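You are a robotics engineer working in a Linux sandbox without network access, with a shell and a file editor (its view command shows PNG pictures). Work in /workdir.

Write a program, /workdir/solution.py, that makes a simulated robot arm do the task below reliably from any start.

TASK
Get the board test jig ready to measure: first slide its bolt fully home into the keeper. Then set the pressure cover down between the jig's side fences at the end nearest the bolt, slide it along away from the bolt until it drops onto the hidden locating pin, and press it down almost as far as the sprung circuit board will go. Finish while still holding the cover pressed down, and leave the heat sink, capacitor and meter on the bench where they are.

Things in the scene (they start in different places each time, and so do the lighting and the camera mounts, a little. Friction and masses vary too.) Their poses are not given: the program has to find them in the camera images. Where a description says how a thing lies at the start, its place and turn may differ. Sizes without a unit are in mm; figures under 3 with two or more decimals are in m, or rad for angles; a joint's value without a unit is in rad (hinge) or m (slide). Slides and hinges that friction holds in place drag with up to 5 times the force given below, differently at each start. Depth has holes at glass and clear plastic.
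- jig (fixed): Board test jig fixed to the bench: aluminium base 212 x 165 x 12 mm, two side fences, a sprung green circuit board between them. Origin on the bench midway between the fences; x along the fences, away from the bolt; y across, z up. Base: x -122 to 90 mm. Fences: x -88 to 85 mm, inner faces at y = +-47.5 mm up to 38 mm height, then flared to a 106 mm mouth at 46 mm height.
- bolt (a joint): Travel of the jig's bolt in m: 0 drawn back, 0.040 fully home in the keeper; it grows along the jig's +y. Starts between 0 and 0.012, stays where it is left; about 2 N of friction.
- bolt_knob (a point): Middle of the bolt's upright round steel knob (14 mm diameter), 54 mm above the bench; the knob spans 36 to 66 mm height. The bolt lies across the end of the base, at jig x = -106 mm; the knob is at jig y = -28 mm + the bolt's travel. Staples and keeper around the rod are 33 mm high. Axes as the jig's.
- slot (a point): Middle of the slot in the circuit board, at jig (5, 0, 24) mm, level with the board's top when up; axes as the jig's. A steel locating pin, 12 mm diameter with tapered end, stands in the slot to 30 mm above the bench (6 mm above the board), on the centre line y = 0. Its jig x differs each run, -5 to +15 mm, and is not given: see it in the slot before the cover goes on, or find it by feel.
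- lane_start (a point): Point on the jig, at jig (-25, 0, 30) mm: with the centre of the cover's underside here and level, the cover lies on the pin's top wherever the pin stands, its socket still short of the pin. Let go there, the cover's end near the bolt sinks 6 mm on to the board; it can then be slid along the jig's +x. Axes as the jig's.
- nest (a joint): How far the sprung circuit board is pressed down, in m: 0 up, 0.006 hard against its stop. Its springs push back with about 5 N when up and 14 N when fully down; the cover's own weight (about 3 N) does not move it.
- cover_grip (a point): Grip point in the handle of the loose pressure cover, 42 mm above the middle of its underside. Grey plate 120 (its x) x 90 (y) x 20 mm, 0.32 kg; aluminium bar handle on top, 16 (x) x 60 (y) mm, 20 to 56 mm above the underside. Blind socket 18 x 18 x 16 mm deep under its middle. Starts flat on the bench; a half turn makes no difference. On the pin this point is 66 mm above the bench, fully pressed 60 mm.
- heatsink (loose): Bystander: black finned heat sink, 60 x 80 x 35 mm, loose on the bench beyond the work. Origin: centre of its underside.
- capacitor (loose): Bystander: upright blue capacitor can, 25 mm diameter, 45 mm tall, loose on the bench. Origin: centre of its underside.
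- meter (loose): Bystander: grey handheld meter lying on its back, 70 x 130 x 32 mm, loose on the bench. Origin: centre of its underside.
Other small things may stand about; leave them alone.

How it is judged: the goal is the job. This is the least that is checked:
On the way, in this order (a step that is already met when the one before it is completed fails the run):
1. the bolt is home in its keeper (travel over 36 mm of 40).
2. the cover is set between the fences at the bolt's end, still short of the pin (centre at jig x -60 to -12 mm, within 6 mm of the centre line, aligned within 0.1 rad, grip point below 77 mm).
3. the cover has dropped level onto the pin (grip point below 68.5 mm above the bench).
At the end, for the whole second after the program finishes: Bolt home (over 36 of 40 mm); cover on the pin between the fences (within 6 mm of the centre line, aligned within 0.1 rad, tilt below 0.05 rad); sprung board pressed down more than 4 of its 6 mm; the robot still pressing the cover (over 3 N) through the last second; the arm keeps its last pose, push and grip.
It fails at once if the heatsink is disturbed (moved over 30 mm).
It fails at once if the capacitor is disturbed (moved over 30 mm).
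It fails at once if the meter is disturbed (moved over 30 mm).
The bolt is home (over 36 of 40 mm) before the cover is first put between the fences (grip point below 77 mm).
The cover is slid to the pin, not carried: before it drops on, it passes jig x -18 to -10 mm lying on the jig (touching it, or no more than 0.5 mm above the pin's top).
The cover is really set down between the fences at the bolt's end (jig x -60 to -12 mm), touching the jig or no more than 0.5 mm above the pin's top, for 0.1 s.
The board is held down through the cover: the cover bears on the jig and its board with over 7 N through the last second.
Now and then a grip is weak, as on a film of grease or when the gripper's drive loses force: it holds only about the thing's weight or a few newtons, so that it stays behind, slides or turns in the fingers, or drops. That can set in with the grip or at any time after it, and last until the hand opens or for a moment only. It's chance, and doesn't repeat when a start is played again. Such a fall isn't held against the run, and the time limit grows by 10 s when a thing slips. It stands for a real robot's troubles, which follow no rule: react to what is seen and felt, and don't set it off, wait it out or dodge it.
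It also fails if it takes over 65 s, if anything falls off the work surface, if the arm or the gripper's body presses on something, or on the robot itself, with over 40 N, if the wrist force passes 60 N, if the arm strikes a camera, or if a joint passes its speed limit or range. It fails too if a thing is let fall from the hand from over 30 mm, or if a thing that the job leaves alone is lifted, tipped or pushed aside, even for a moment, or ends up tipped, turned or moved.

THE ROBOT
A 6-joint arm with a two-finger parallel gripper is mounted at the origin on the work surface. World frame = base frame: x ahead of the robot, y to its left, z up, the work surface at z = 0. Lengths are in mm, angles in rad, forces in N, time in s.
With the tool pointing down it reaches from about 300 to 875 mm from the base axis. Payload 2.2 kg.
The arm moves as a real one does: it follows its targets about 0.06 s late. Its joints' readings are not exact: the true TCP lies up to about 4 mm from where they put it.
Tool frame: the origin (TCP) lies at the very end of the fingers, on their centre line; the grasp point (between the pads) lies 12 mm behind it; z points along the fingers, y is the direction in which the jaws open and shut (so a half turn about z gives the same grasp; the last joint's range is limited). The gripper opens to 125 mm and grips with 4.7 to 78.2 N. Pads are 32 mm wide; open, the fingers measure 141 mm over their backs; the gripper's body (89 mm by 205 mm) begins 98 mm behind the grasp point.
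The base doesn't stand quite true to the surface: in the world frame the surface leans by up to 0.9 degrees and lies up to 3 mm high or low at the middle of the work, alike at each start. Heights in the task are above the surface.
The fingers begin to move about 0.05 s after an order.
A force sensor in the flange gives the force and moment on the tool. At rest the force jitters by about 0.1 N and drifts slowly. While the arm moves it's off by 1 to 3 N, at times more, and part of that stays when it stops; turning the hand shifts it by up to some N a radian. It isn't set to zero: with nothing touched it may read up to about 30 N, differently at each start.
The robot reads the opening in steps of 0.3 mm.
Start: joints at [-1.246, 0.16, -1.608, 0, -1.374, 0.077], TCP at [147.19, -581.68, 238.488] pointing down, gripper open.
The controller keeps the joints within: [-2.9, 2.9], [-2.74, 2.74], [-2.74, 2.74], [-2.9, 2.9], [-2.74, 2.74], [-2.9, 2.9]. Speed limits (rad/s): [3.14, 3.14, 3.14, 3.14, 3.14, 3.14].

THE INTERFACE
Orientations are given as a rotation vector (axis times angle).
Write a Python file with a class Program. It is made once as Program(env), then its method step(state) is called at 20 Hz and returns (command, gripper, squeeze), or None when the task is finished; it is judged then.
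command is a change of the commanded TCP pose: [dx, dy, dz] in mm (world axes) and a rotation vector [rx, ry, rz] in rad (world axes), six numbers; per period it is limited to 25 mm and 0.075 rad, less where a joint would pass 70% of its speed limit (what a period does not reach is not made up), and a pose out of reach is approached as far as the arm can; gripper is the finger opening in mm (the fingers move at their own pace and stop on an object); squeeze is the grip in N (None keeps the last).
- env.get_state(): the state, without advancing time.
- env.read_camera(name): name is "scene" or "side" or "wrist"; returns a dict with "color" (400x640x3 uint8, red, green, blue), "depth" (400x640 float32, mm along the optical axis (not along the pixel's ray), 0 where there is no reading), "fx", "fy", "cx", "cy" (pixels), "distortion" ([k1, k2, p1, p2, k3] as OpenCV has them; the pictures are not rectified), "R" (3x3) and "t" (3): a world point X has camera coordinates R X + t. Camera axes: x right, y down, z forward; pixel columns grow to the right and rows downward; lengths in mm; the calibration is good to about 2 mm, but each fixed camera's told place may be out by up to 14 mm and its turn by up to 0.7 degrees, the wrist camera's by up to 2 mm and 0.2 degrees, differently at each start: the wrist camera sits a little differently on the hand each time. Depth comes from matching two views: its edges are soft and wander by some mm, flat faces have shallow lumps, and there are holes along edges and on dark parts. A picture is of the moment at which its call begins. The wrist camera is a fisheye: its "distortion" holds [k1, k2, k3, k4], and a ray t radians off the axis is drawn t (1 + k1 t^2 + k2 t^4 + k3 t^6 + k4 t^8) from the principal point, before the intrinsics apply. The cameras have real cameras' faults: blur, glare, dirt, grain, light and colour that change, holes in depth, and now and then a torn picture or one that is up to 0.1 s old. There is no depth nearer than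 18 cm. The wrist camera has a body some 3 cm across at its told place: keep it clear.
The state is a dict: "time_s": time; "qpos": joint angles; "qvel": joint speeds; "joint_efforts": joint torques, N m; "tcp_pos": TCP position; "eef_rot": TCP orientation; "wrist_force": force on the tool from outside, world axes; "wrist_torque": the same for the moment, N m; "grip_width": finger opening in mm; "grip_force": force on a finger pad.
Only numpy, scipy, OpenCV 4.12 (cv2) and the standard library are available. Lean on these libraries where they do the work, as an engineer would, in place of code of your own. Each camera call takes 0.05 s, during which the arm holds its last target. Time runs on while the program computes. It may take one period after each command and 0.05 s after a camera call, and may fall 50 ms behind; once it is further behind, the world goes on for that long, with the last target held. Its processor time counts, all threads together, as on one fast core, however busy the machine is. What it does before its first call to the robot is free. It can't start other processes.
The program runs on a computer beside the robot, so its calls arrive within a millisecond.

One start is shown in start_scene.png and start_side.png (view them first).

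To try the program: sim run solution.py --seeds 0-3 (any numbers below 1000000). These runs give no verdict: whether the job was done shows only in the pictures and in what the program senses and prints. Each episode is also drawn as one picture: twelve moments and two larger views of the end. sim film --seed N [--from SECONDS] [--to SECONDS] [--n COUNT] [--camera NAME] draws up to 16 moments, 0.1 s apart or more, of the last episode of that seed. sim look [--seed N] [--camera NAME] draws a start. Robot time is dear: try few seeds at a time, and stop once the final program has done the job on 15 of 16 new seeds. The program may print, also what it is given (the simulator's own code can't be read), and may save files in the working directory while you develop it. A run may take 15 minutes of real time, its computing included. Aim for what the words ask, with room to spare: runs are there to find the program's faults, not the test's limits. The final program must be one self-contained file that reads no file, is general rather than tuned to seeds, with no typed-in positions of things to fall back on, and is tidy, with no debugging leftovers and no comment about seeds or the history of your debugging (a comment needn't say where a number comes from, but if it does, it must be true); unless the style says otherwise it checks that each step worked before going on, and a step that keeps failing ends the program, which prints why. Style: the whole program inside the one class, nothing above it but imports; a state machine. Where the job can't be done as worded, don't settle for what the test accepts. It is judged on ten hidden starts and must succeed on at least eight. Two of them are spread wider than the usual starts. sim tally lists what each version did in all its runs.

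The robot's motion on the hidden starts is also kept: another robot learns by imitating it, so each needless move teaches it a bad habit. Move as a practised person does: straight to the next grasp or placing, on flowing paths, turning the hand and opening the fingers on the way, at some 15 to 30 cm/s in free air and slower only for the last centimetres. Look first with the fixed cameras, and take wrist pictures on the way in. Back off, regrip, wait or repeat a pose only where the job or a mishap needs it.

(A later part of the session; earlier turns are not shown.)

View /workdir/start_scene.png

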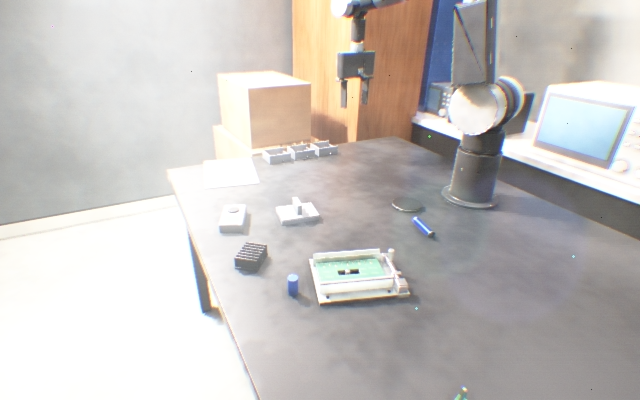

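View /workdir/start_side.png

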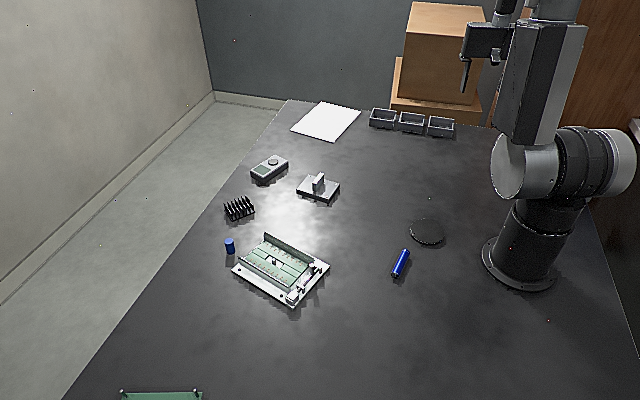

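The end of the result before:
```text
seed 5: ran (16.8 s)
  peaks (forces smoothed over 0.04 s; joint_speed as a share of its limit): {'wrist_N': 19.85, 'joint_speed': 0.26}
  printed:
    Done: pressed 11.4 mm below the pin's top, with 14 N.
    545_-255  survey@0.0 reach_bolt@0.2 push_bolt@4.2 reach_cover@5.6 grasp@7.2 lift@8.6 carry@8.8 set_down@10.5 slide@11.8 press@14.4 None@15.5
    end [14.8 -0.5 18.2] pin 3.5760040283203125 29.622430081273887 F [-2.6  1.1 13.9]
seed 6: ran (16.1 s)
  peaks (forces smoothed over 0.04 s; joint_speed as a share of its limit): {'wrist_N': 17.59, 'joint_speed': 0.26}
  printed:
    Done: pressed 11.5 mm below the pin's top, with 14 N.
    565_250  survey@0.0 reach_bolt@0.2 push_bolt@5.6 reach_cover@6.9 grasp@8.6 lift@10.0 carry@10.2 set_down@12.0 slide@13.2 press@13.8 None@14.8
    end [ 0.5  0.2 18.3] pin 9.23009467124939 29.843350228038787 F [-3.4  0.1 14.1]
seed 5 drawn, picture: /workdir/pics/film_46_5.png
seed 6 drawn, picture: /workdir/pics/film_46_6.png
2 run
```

```bash
cd /workdir; sed -n '/def find_cover/,/def picture/p' solution.py; awk 'length>100' solution.py; md5sum solution.py; sim run solution.py --seeds 1000-1015
```

```text
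    def find_cover(self):
        """Look down on where the cover was last known to be, and find it however it leans."""
        spot = (self.cover if self.held is None else self.last_held_at)[:3, 3]
        self.held = None
        self.opening = self.OPEN
        yaw = np.arctan2(self.target[1, 0], self.target[0, 0])
        lookout = self.hand_at(self.pose([*spot[:2], 0], [0, 0, yaw]), -30, 0, 140)
        yield from self.move(lambda: lookout, blend=5)
        for _ in range(3):
            view = self.picture("wrist")
            for guess in self.plate_guesses(view):
                cover = self.fit(view, self.COVER, guess, 4, loose=True)
                if cover is not None:
                    self.cover, self.on_bench = cover, False
                    return "reach_cover"
            yield self.steer(lookout, self.FAST)
        self.empty_spots.append(np.r_[spot[:2], 0])
        return self.retry("survey", "no upright cover is to be seen")

    # ------------------------------------------------------------------ feeling

    def sense(self, state):
        self.now = state["time_s"]
        self.tcp = self.pose(state["tcp_pos"], state["eef_rot"])
        self.width = state["grip_width"]
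        self.forces = self.forces[-3:] + [np.asarray(state["wrist_force"], float)]
        if self.target is None:
            self.target = self.tcp.copy()
        if self.held is not None and not self.dropped():
            self.last_held_at = self.tcp @ self.held

    def periods(self, seconds):
        """Counts periods until so much time has passed."""
        deadline, count = self.now + seconds, 0
        while self.now < deadline:
            yield count
            count += 1

    def tare(self):
        self.zero = np.mean(self.forces, axis=0)

    def force(self, frame):
        """Force on the tool since the last tare, in the axes of a frame."""
        return (self.forces[-1] - self.zero) @ frame[:3, :3]

    def gripping(self):
        return abs(self.width - self.HANDLE_WIDTH) < 4

    def dropped(self):
        return self.held is not None and self.width < self.HANDLE_WIDTH - 6

    def cover_in_jig(self):
        return self.local(self.jig, (self.tcp @ self.held)[:3, 3])

    # ------------------------------------------------------------------ moving

    def drive(self, velocity, spin=(0, 0, 0)):
        """The command for one period at a velocity and a rate of turn."""
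        self.velocity, self.spin = np.asarray(velocity, float), np.asarray(spin, float)
        shift, turn = self.velocity * self.DT, self.spin * self.DT
        self.target[:3, 3] += shift
        self.target[:3, :3] = Rotation.from_rotvec(turn).as_matrix() @ self.target[:3, :3]
        return np.r_[shift, turn], self.opening, self.SQUEEZE

    def ease(self, velocity, spin=(0, 0, 0)):
        """Like drive, but with the acceleration limited."""
        change, most = velocity - self.velocity, self.ACCEL * self.DT
        return self.drive(
            self.velocity + np.r_[self.limit(change[:2], most), self.limit(change[2:], most)],
            self.spin + self.limit(spin - self.spin, self.SPIN_ACCEL * self.DT))

    @staticmethod
    def give(force):
        """The speed at which to give way to a force."""
        return np.clip(2 * (force - np.clip(force, -3, 3)), -15, 15)

    def bear(self):
        """The upward speed that keeps the sliding load on the cover."""
        excess = self.force(self.jig)[2] - self.SLIDE_LOAD
        return np.clip(excess * (0.7 if excess > 0 else 1.5), -12, 8)

    def comply(self, along, up):
        """Move along the lane and up or down, giving way sideways to the fences."""
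        return self.ease(self.jig[:3, :3] @ [along, self.give(self.force(self.jig)[1]), up])

    def steer(self, goal, speed):
        """One period's smooth motion toward a pose, coming down no sooner than it arrives."""
        def duration(length, top_speed, accel):
            return max(length / top_speed, np.sqrt(length / (1.3 * accel)), 0.12)

        here = self.target[:3, 3]
        here += 0.06 * (self.tcp[:3, 3] + self.LAG * self.velocity - here)
        way, rise = goal[:2, 3] - here[:2], goal[2, 3] - here[2]
        turn = Rotation.from_matrix(goal[:3, :3] @ self.target[:3, :3].T).as_rotvec()
        distance = np.linalg.norm(way)
        nearest = here[:2] + way * np.clip(-here[:2] @ way / (distance ** 2 + 1e-6), 0, 1)
        radius = np.linalg.norm(nearest)
        if radius < min(self.MIN_RADIUS, np.hypot(*goal[:2, 3]), np.hypot(*here[:2])) - 1:
            way = nearest * self.MIN_RADIUS / radius - here[:2]
            way *= distance / np.linalg.norm(way)
        turn_time = duration(np.linalg.norm(turn), self.SPIN, self.SPIN_ACCEL)
        way_time = max(duration(distance, speed, self.ACCEL), turn_time)
        rise_time = max(duration(abs(rise), speed, self.ACCEL), way_time * (rise < 0))
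        return self.ease(np.r_[way / way_time, rise / rise_time],
                         turn / max(turn_time, 0.7 * way_time))

    def move(self, goal, speed=FAST, blend=1.0, guard=None, look=None):
        """Head for goal() until within blend of it, without stopping.

        A turn still to be made counts as 300 mm a radian. look() is called once, near the
        goal. The result is False if the cover falls or an upward force passes guard.
        """
        self.tare()
        for _ in self.periods(8):
            rest = np.linalg.inv(self.target) @ goal()
            distance = max(np.linalg.norm(rest[:3, 3]), 300 * self.angle(rest))
            if self.dropped():
                break
            if guard and self.force(np.eye(4))[2] > guard:
                self.velocity = np.zeros(3)
                break
            if look and distance < blend + 40:
                look()
                look = None
            elif distance < blend:
                return True
            yield self.steer(goal(), speed)
        return False

    def confirm(self, goal, look, sightings):
        """Go on toward goal() until a fresh picture agrees with the one before it."""
        for _ in range(7):
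            if self.dropped() or (self.held is not None and self.slipped):
                break
            if look() and len(sightings) > 1:
                if np.linalg.norm(sightings[-1][:3, 3] - sightings[-2][:3, 3]) < 2.5:
                    return True
            for _ in range(2):
                yield self.steer(goal(), 100)
        return False

    def hand_at(self, frame, x, y, z, turn=0.0):
        """Hand pose pointing down at a point of a frame, its jaws along y turned by turn."""
        return frame @ self.pose([x, y, z], [0, 0, turn]) @ np.diag([1.0, -1, -1, 1])

    def at_bolt(self, y, z):
        """Hand pose over the bolt's line, with the camera over the jig if the wrist allows."""
        hand = self.hand_at(self.jig, self.KNOB_X, y, z)
        return hand if self.wrist_turn(hand) < 2 else hand @ self.pose([0, 0, 0], [0, 0, np.pi])

    def over_handle(self, z):
        """Hand pose astride the cover's handle, the fingertips z above its underside."""
        return self.hand_at(self.cover, 0, 0, z, self.grip_turn)

    def in_lane(self, z):
        """Hand pose that puts the held cover's underside at height z at the lane's start."""
        place = self.pose([self.LANE_X, 0, z], [0, 0, self.place_turn])
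        return self.jig @ place @ np.linalg.inv(self.held)

    def easier_turn(self, frame):
        """Of the two turns that set the jaws along a frame's x, the nearer that the wrist can."""
        def effort(turn):
            hand = self.hand_at(frame, 0, 0, 0, turn)
            return self.wrist_turn(hand) > 2.4, self.angle(np.linalg.inv(self.target) @ hand)

        return min((np.pi / 2, -np.pi / 2), key=effort)

    # ------------------------------------------------------------------ seeing: fixed cameras

    def picture(self, name):
5e7f6ca6b9588c7ac36ef9576e092be2  solution.py
seed 1000: ran (13.45 s)
  peaks (forces smoothed over 0.04 s; joint_speed as a share of its limit): {'wrist_N': 17.11, 'joint_speed': 0.35}
  printed:
    Done: pressed 11.4 mm below the pin's top, with 14 N.
seed 1001: ran (13.05 s)
  peaks (forces smoothed over 0.04 s; joint_speed as a share of its limit): {'wrist_N': 14.77, 'joint_speed': 0.33}
  printed:
    Done: pressed 11.4 mm below the pin's top, with 13 N.
seed 1002: ran (14.95 s)
  peaks (forces smoothed over 0.04 s; joint_speed as a share of its limit): {'wrist_N': 18.61, 'joint_speed': 0.3}
  printed:
    Done: pressed 11.5 mm below the pin's top, with 13 N.
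seed 1003: ran (12.95 s)
  peaks (forces smoothed over 0.04 s; joint_speed as a share of its limit): {'wrist_N': 17.81, 'joint_speed': 0.31}
  printed:
    Done: pressed 11.4 mm below the pin's top, with 13 N.
seed 1004: ran (15.5 s)
  peaks (forces smoothed over 0.04 s; joint_speed as a share of its limit): {'wrist_N': 21.03, 'joint_speed': 0.58}
  printed:
    8.1 s, lift: the cover slipped in the fingers; next: put_down.
    Done: pressed 11.5 mm below the pin's top, with 13 N.
seed 1005: ran (14.7 s)
  peaks (forces smoothed over 0.04 s; joint_speed as a share of its limit): {'wrist_N': 18.94, 'joint_speed': 0.57}
  printed:
    Done: pressed 11.3 mm below the pin's top, with 13 N.
seed 1006: ran (14.0 s, 0.05 s of it while the program computed)
  peaks (forces smoothed over 0.04 s; joint_speed as a share of its limit): {'wrist_N': 16.66, 'joint_speed': 0.32}
  printed:
    Done: pressed 11.4 mm below the pin's top, with 13 N.
seed 1007: ran (12.4 s, 0.05 s of it while the program computed)
  peaks (forces smoothed over 0.04 s; joint_speed as a share of its limit): {'wrist_N': 10.98, 'joint_speed': 0.59}
  printed:
    Done: pressed 11.4 mm below the pin's top, with 14 N.
seed 1008: ran (12.75 s)
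  peaks (forces smoothed over 0.04 s; joint_speed as a share of its limit): {'wrist_N': 18.35, 'joint_speed': 0.62}
  printed:
    Done: pressed 11.4 mm below the pin's top, with 14 N.
seed 1009: ran (14.7 s)
  peaks (forces smoothed over 0.04 s; joint_speed as a share of its limit): {'wrist_N': 15.57, 'joint_speed': 0.5}
  printed:
    Done: pressed 11.4 mm below the pin's top, with 13 N.
seed 1010: ran (13.55 s)
  peaks (forces smoothed over 0.04 s; joint_speed as a share of its limit): {'wrist_N': 19.3, 'joint_speed': 0.39}
  printed:
    Done: pressed 11.3 mm below the pin's top, with 14 N.
seed 1011: ran (14.5 s)
  peaks (forces smoothed over 0.04 s; joint_speed as a share of its limit): {'wrist_N': 22.75, 'joint_speed': 0.26}
  printed:
    7.0 s, lift: the cover slipped in the fingers; next: put_down.
    Done: pressed 11.4 mm below the pin's top, with 15 N.
seed 1012: ran (13.9 s)
  peaks (forces smoothed over 0.04 s; joint_speed as a share of its limit): {'wrist_N': 17.67, 'joint_speed': 0.26}
  printed:
    Done: pressed 11.4 mm below the pin's top, with 14 N.
seed 1013: ran (12.75 s)
  peaks (forces smoothed over 0.04 s; joint_speed as a share of its limit): {'wrist_N': 19.09, 'joint_speed': 0.58}
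  printed:
    Done: pressed 11.4 mm below the pin's top, with 13 N.
seed 1014: ran (13.45 s)
  peaks (forces smoothed over 0.04 s; joint_speed as a share of its limit): {'wrist_N': 17.76, 'joint_speed': 0.35}
  printed:
    Done: pressed 11.4 mm below the pin's top, with 14 N.
seed 1015: ran (13.1 s, 0.05 s of it while the program computed)
  peaks (forces smoothed over 0.04 s; joint_speed as a share of its limit): {'wrist_N': 15.52, 'joint_speed': 0.32}
  printed:
    Done: pressed 11.4 mm below the pin's top, with 14 N.
seed 1000 drawn, picture: /workdir/pics/film_62_1000.png
seed 1001 drawn, picture: /workdir/pics/film_62_1001.png
seed 1002 drawn, picture: /workdir/pics/film_62_1002.png
seed 1003 drawn, picture: /workdir/pics/film_62_1003.png
seed 1004 drawn, picture: /workdir/pics/film_62_1004.png
seed 1005 drawn, picture: /workdir/pics/film_62_1005.png
seed 1006 drawn, picture: /workdir/pics/film_62_1006.png
seed 1007 drawn, picture: /workdir/pics/film_62_1007.png
seed 1008 drawn, picture: /workdir/pics/film_62_1008.png
seed 1009 drawn, picture: /workdir/pics/film_62_1009.png
seed 1010 drawn, picture: /workdir/pics/film_62_1010.png
seed 1011 drawn, picture: /workdir/pics/film_62_1011.png
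seed 1012 drawn, picture: /workdir/pics/film_62_1012.png
seed 1013 drawn, picture: /workdir/pics/film_62_1013.png
seed 1014 drawn, picture: /workdir/pics/film_62_1014.png
seed 1015 drawn, picture: /workdir/pics/film_62_1015.png
16 run
```

```bash
cd /workdir; python3 - <<'E'
import cv2,numpy as np
I=[cv2.imread(f'pics/film_62_{s}.png') for s in range(1000,1016)]
W=[cv2.resize(i[675+165:675+305,190:410],None,fx=2.2,fy=2.2,interpolation=cv2.INTER_CUBIC) for i in I]
cv2.imwrite('v0.png',np.vstack([np.hstack(W[k:k+4]) for k in range(0,16,4)]))
W=[i[675+120:675+430,680:1130] for i in I]
cv2.imwrite('v1.png',np.vstack([np.hstack(W[k:k+4]) for k in range(0,16,4)]))
E
sim film --seed 1011 --from 6.4 --to 9.4 --n 12 --camera side; sim tally | tail -30
```

View /workdir/v0.png

View /workdir/v1.png

```text
picture: /workdir/pics/part_2_1011.png
versions 1-7: 31 runs
version 8, devi_bench.py: 1 runs, on seeds 4; peak wrist force 0 N, highest fall 0 mm, largest shift of a thing to be left alone 0 mm
version 9, devi_fence.py: 2 runs, on seeds 5-6; peak wrist force 0 N, highest fall 0 mm, largest shift of a thing to be left alone 0 mm
version 10, devi_stay.py: 1 runs, on seeds 1; peak wrist force 51 N, highest fall 0 mm, largest shift of a thing to be left alone 0 mm
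version 11, devi_part.py: 1 runs, on seeds 2; peak wrist force 14 N, highest fall 0 mm, largest shift of a thing to be left alone 0 mm
version 12, devi_bench.py: 1 runs, on seeds 4; peak wrist force 17 N, highest fall 56 mm, largest shift of a thing to be left alone 0 mm
version 13, devi_fence.py: 2 runs, on seeds 5-6; peak wrist force 22 N, highest fall 20 mm, largest shift of a thing to be left alone 0 mm
version 14, devi_stay.py: 1 runs, on seeds 1; peak wrist force 14 N, highest fall 0 mm, largest shift of a thing to be left alone 0 mm
version 15, devi_weak.py: 1 runs, on seeds 10; peak wrist force 18 N, highest fall 0 mm, largest shift of a thing to be left alone 0 mm
version 16, devi_weaklane.py: 1 runs, on seeds 3; peak wrist force 13 N, highest fall 0 mm, largest shift of a thing to be left alone 0 mm
version 17, devi_fence.py: 2 runs, on seeds 7-8; peak wrist force 19 N, highest fall 17 mm, largest shift of a thing to be left alone 0 mm
version 18, devi2.py: 2 runs, on seeds 5-6; peak wrist force 20 N, highest fall 0 mm, largest shift of a thing to be left alone 0 mm
version 19, solution.py as it stands: 16 runs, on seeds 1000-1015; peak wrist force 23 N, highest fall 0 mm, largest shift of a thing to be left alone 0 mm
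```

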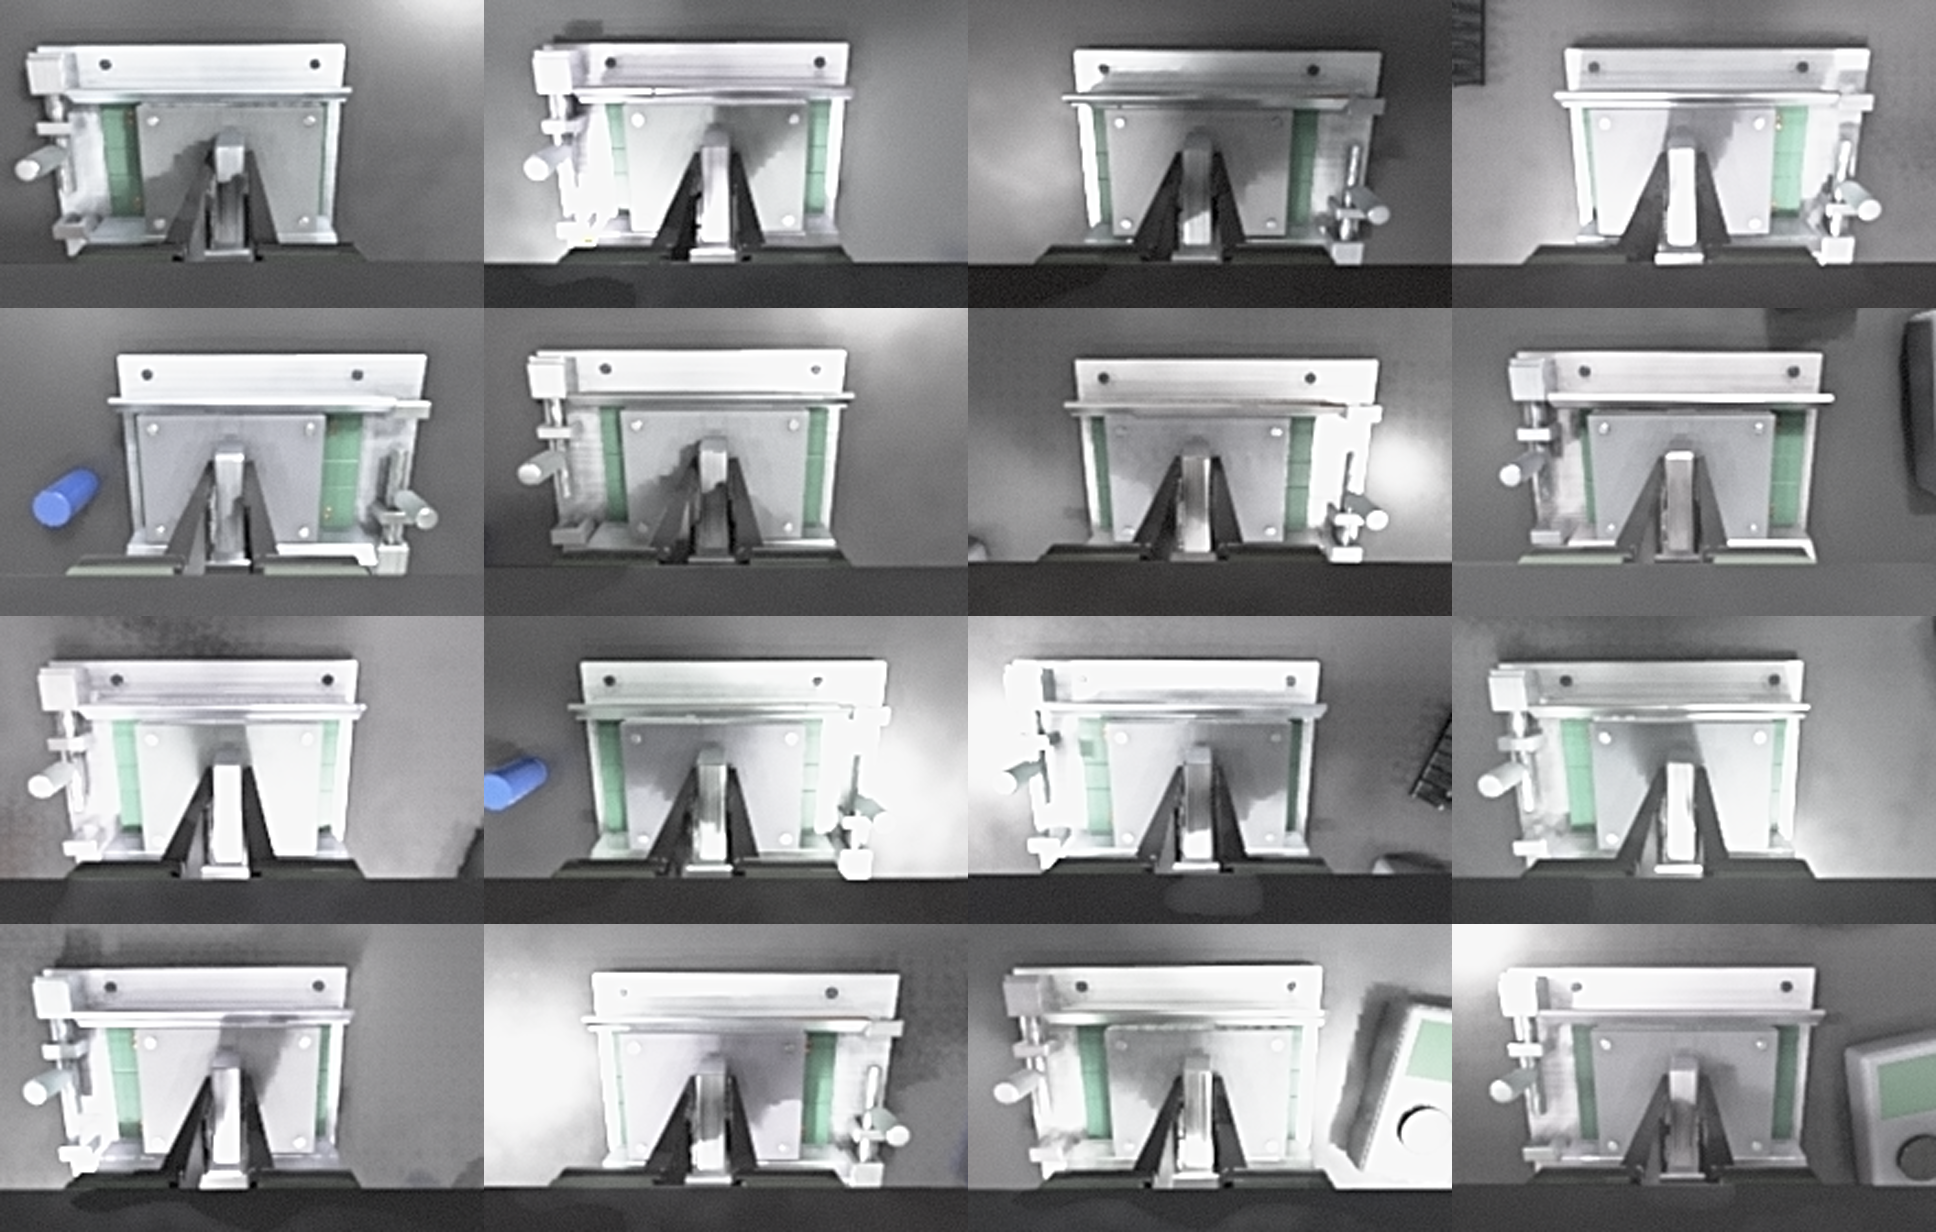

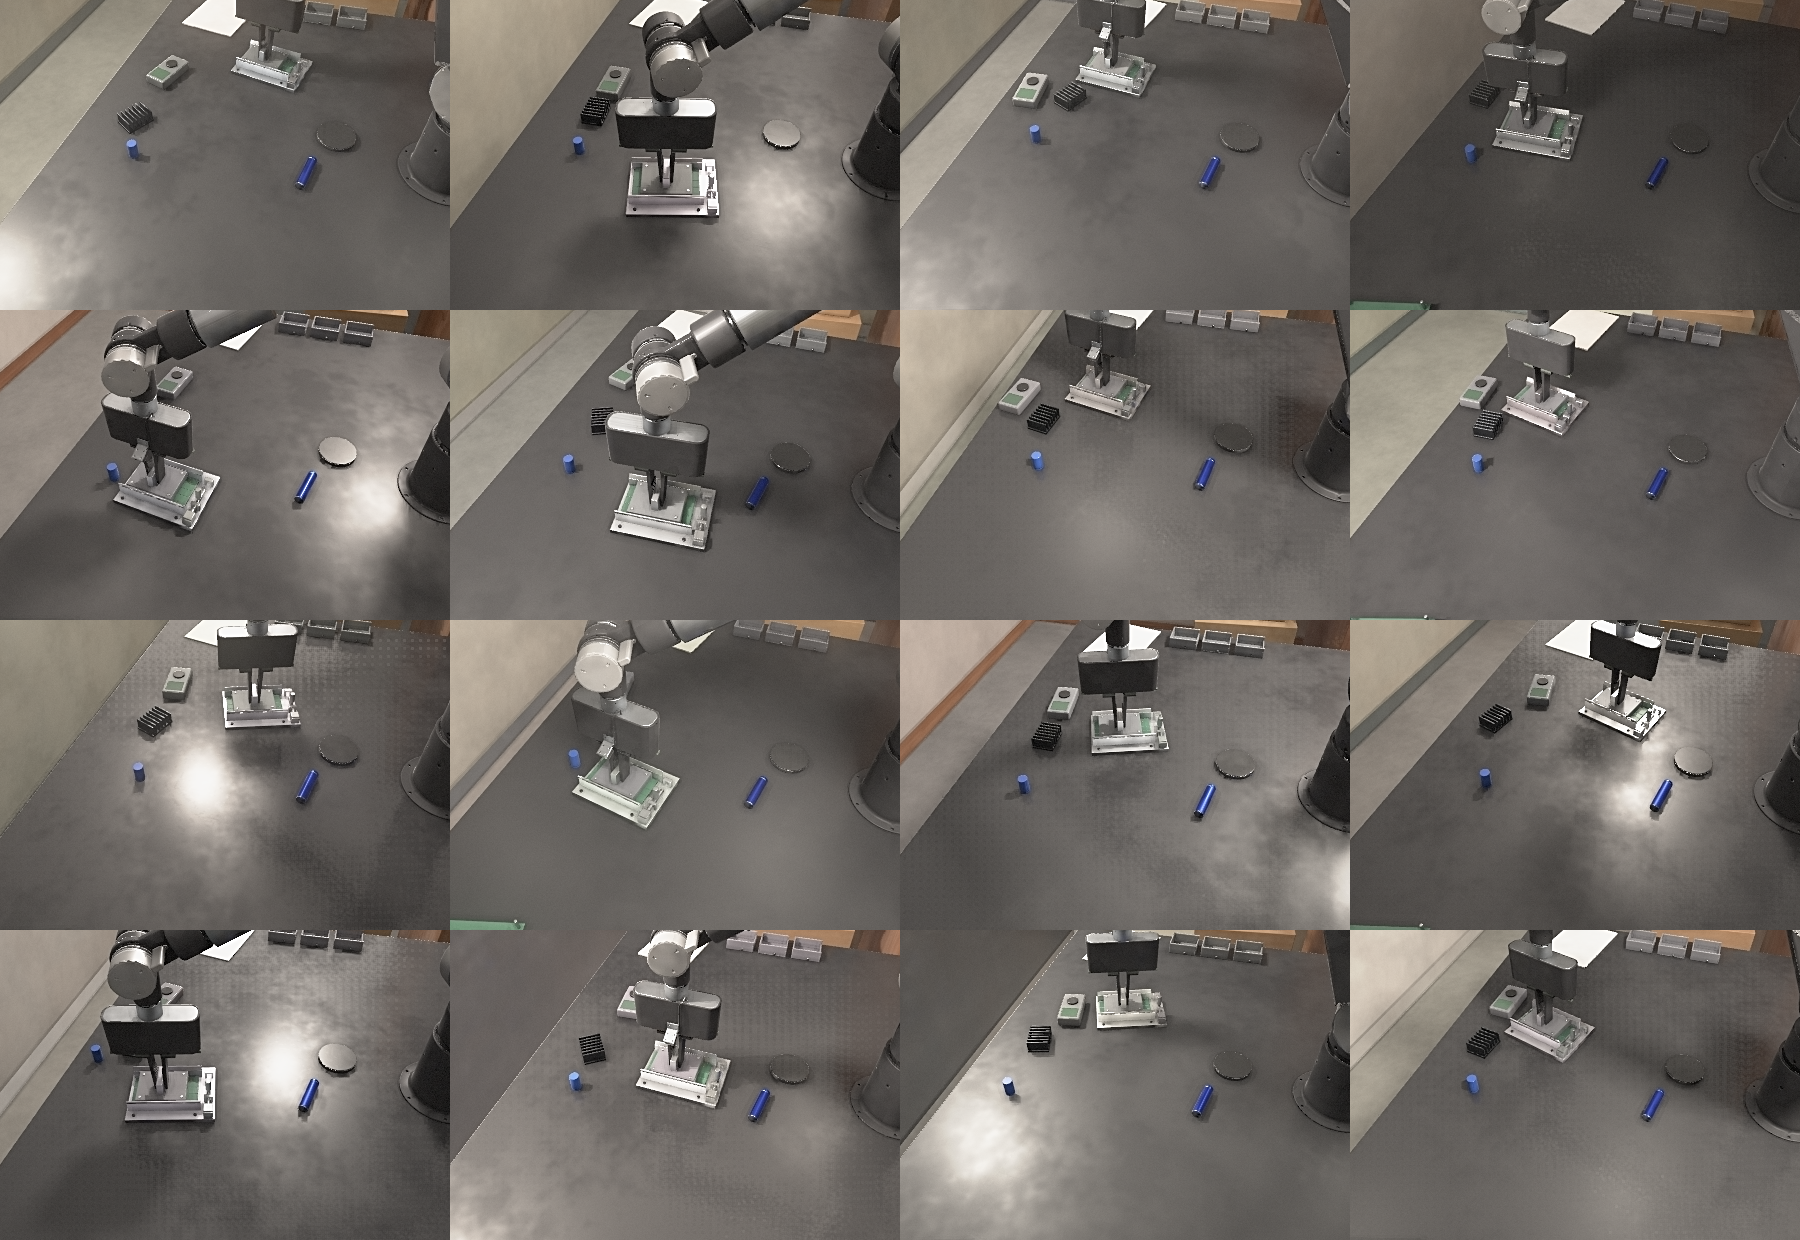

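View /workdir/pics/part_2_1011.png

```bash
cd /workdir; mkdir -p dev && mv data *.pkl v?.png *.sh $(ls *.py | grep -v '^solution.py$') dev/; rm -rf __pycache__; md5sum solution.py; ls; grep -nE "seed|open\(|pickle|score" solution.py
```

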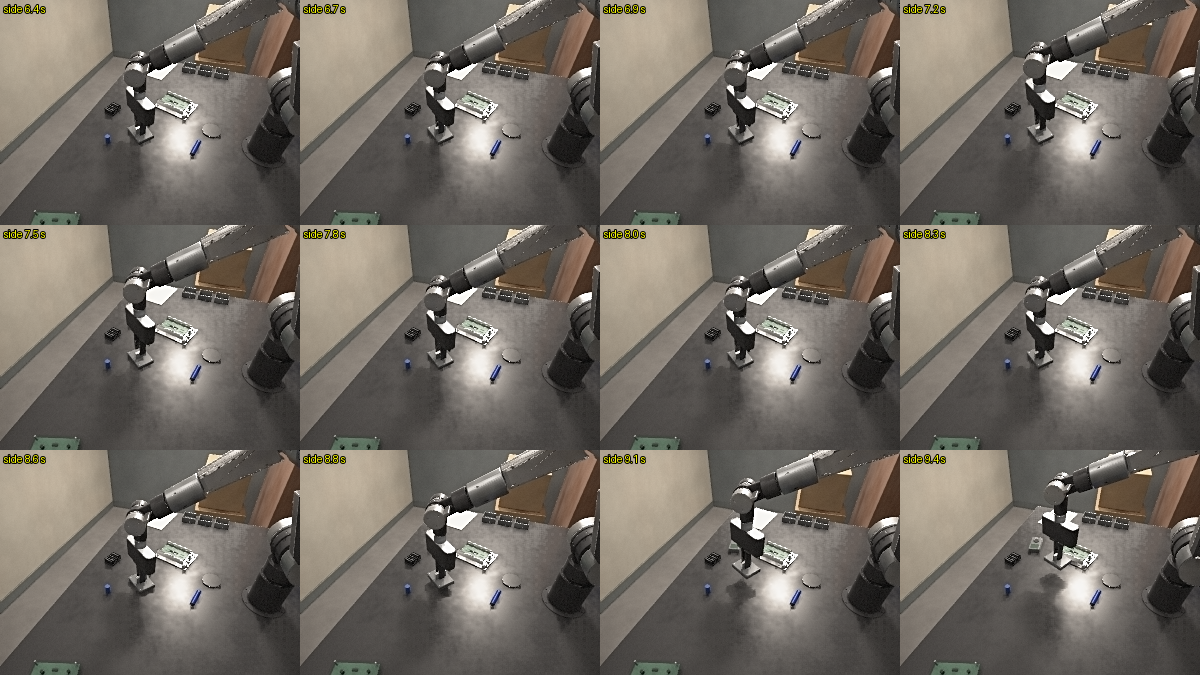

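```text
5e7f6ca6b9588c7ac36ef9576e092be2  solution.py
dev
pics
solution.py
start_scene.png
start_side.png
561:            score = fft.irfft2((spectrum * template).sum(axis=0), self.GRID)
562:            _, peak, _, cell = cv2.minMaxLoc(cv2.GaussianBlur(score, (0, 0), 1.5))
```

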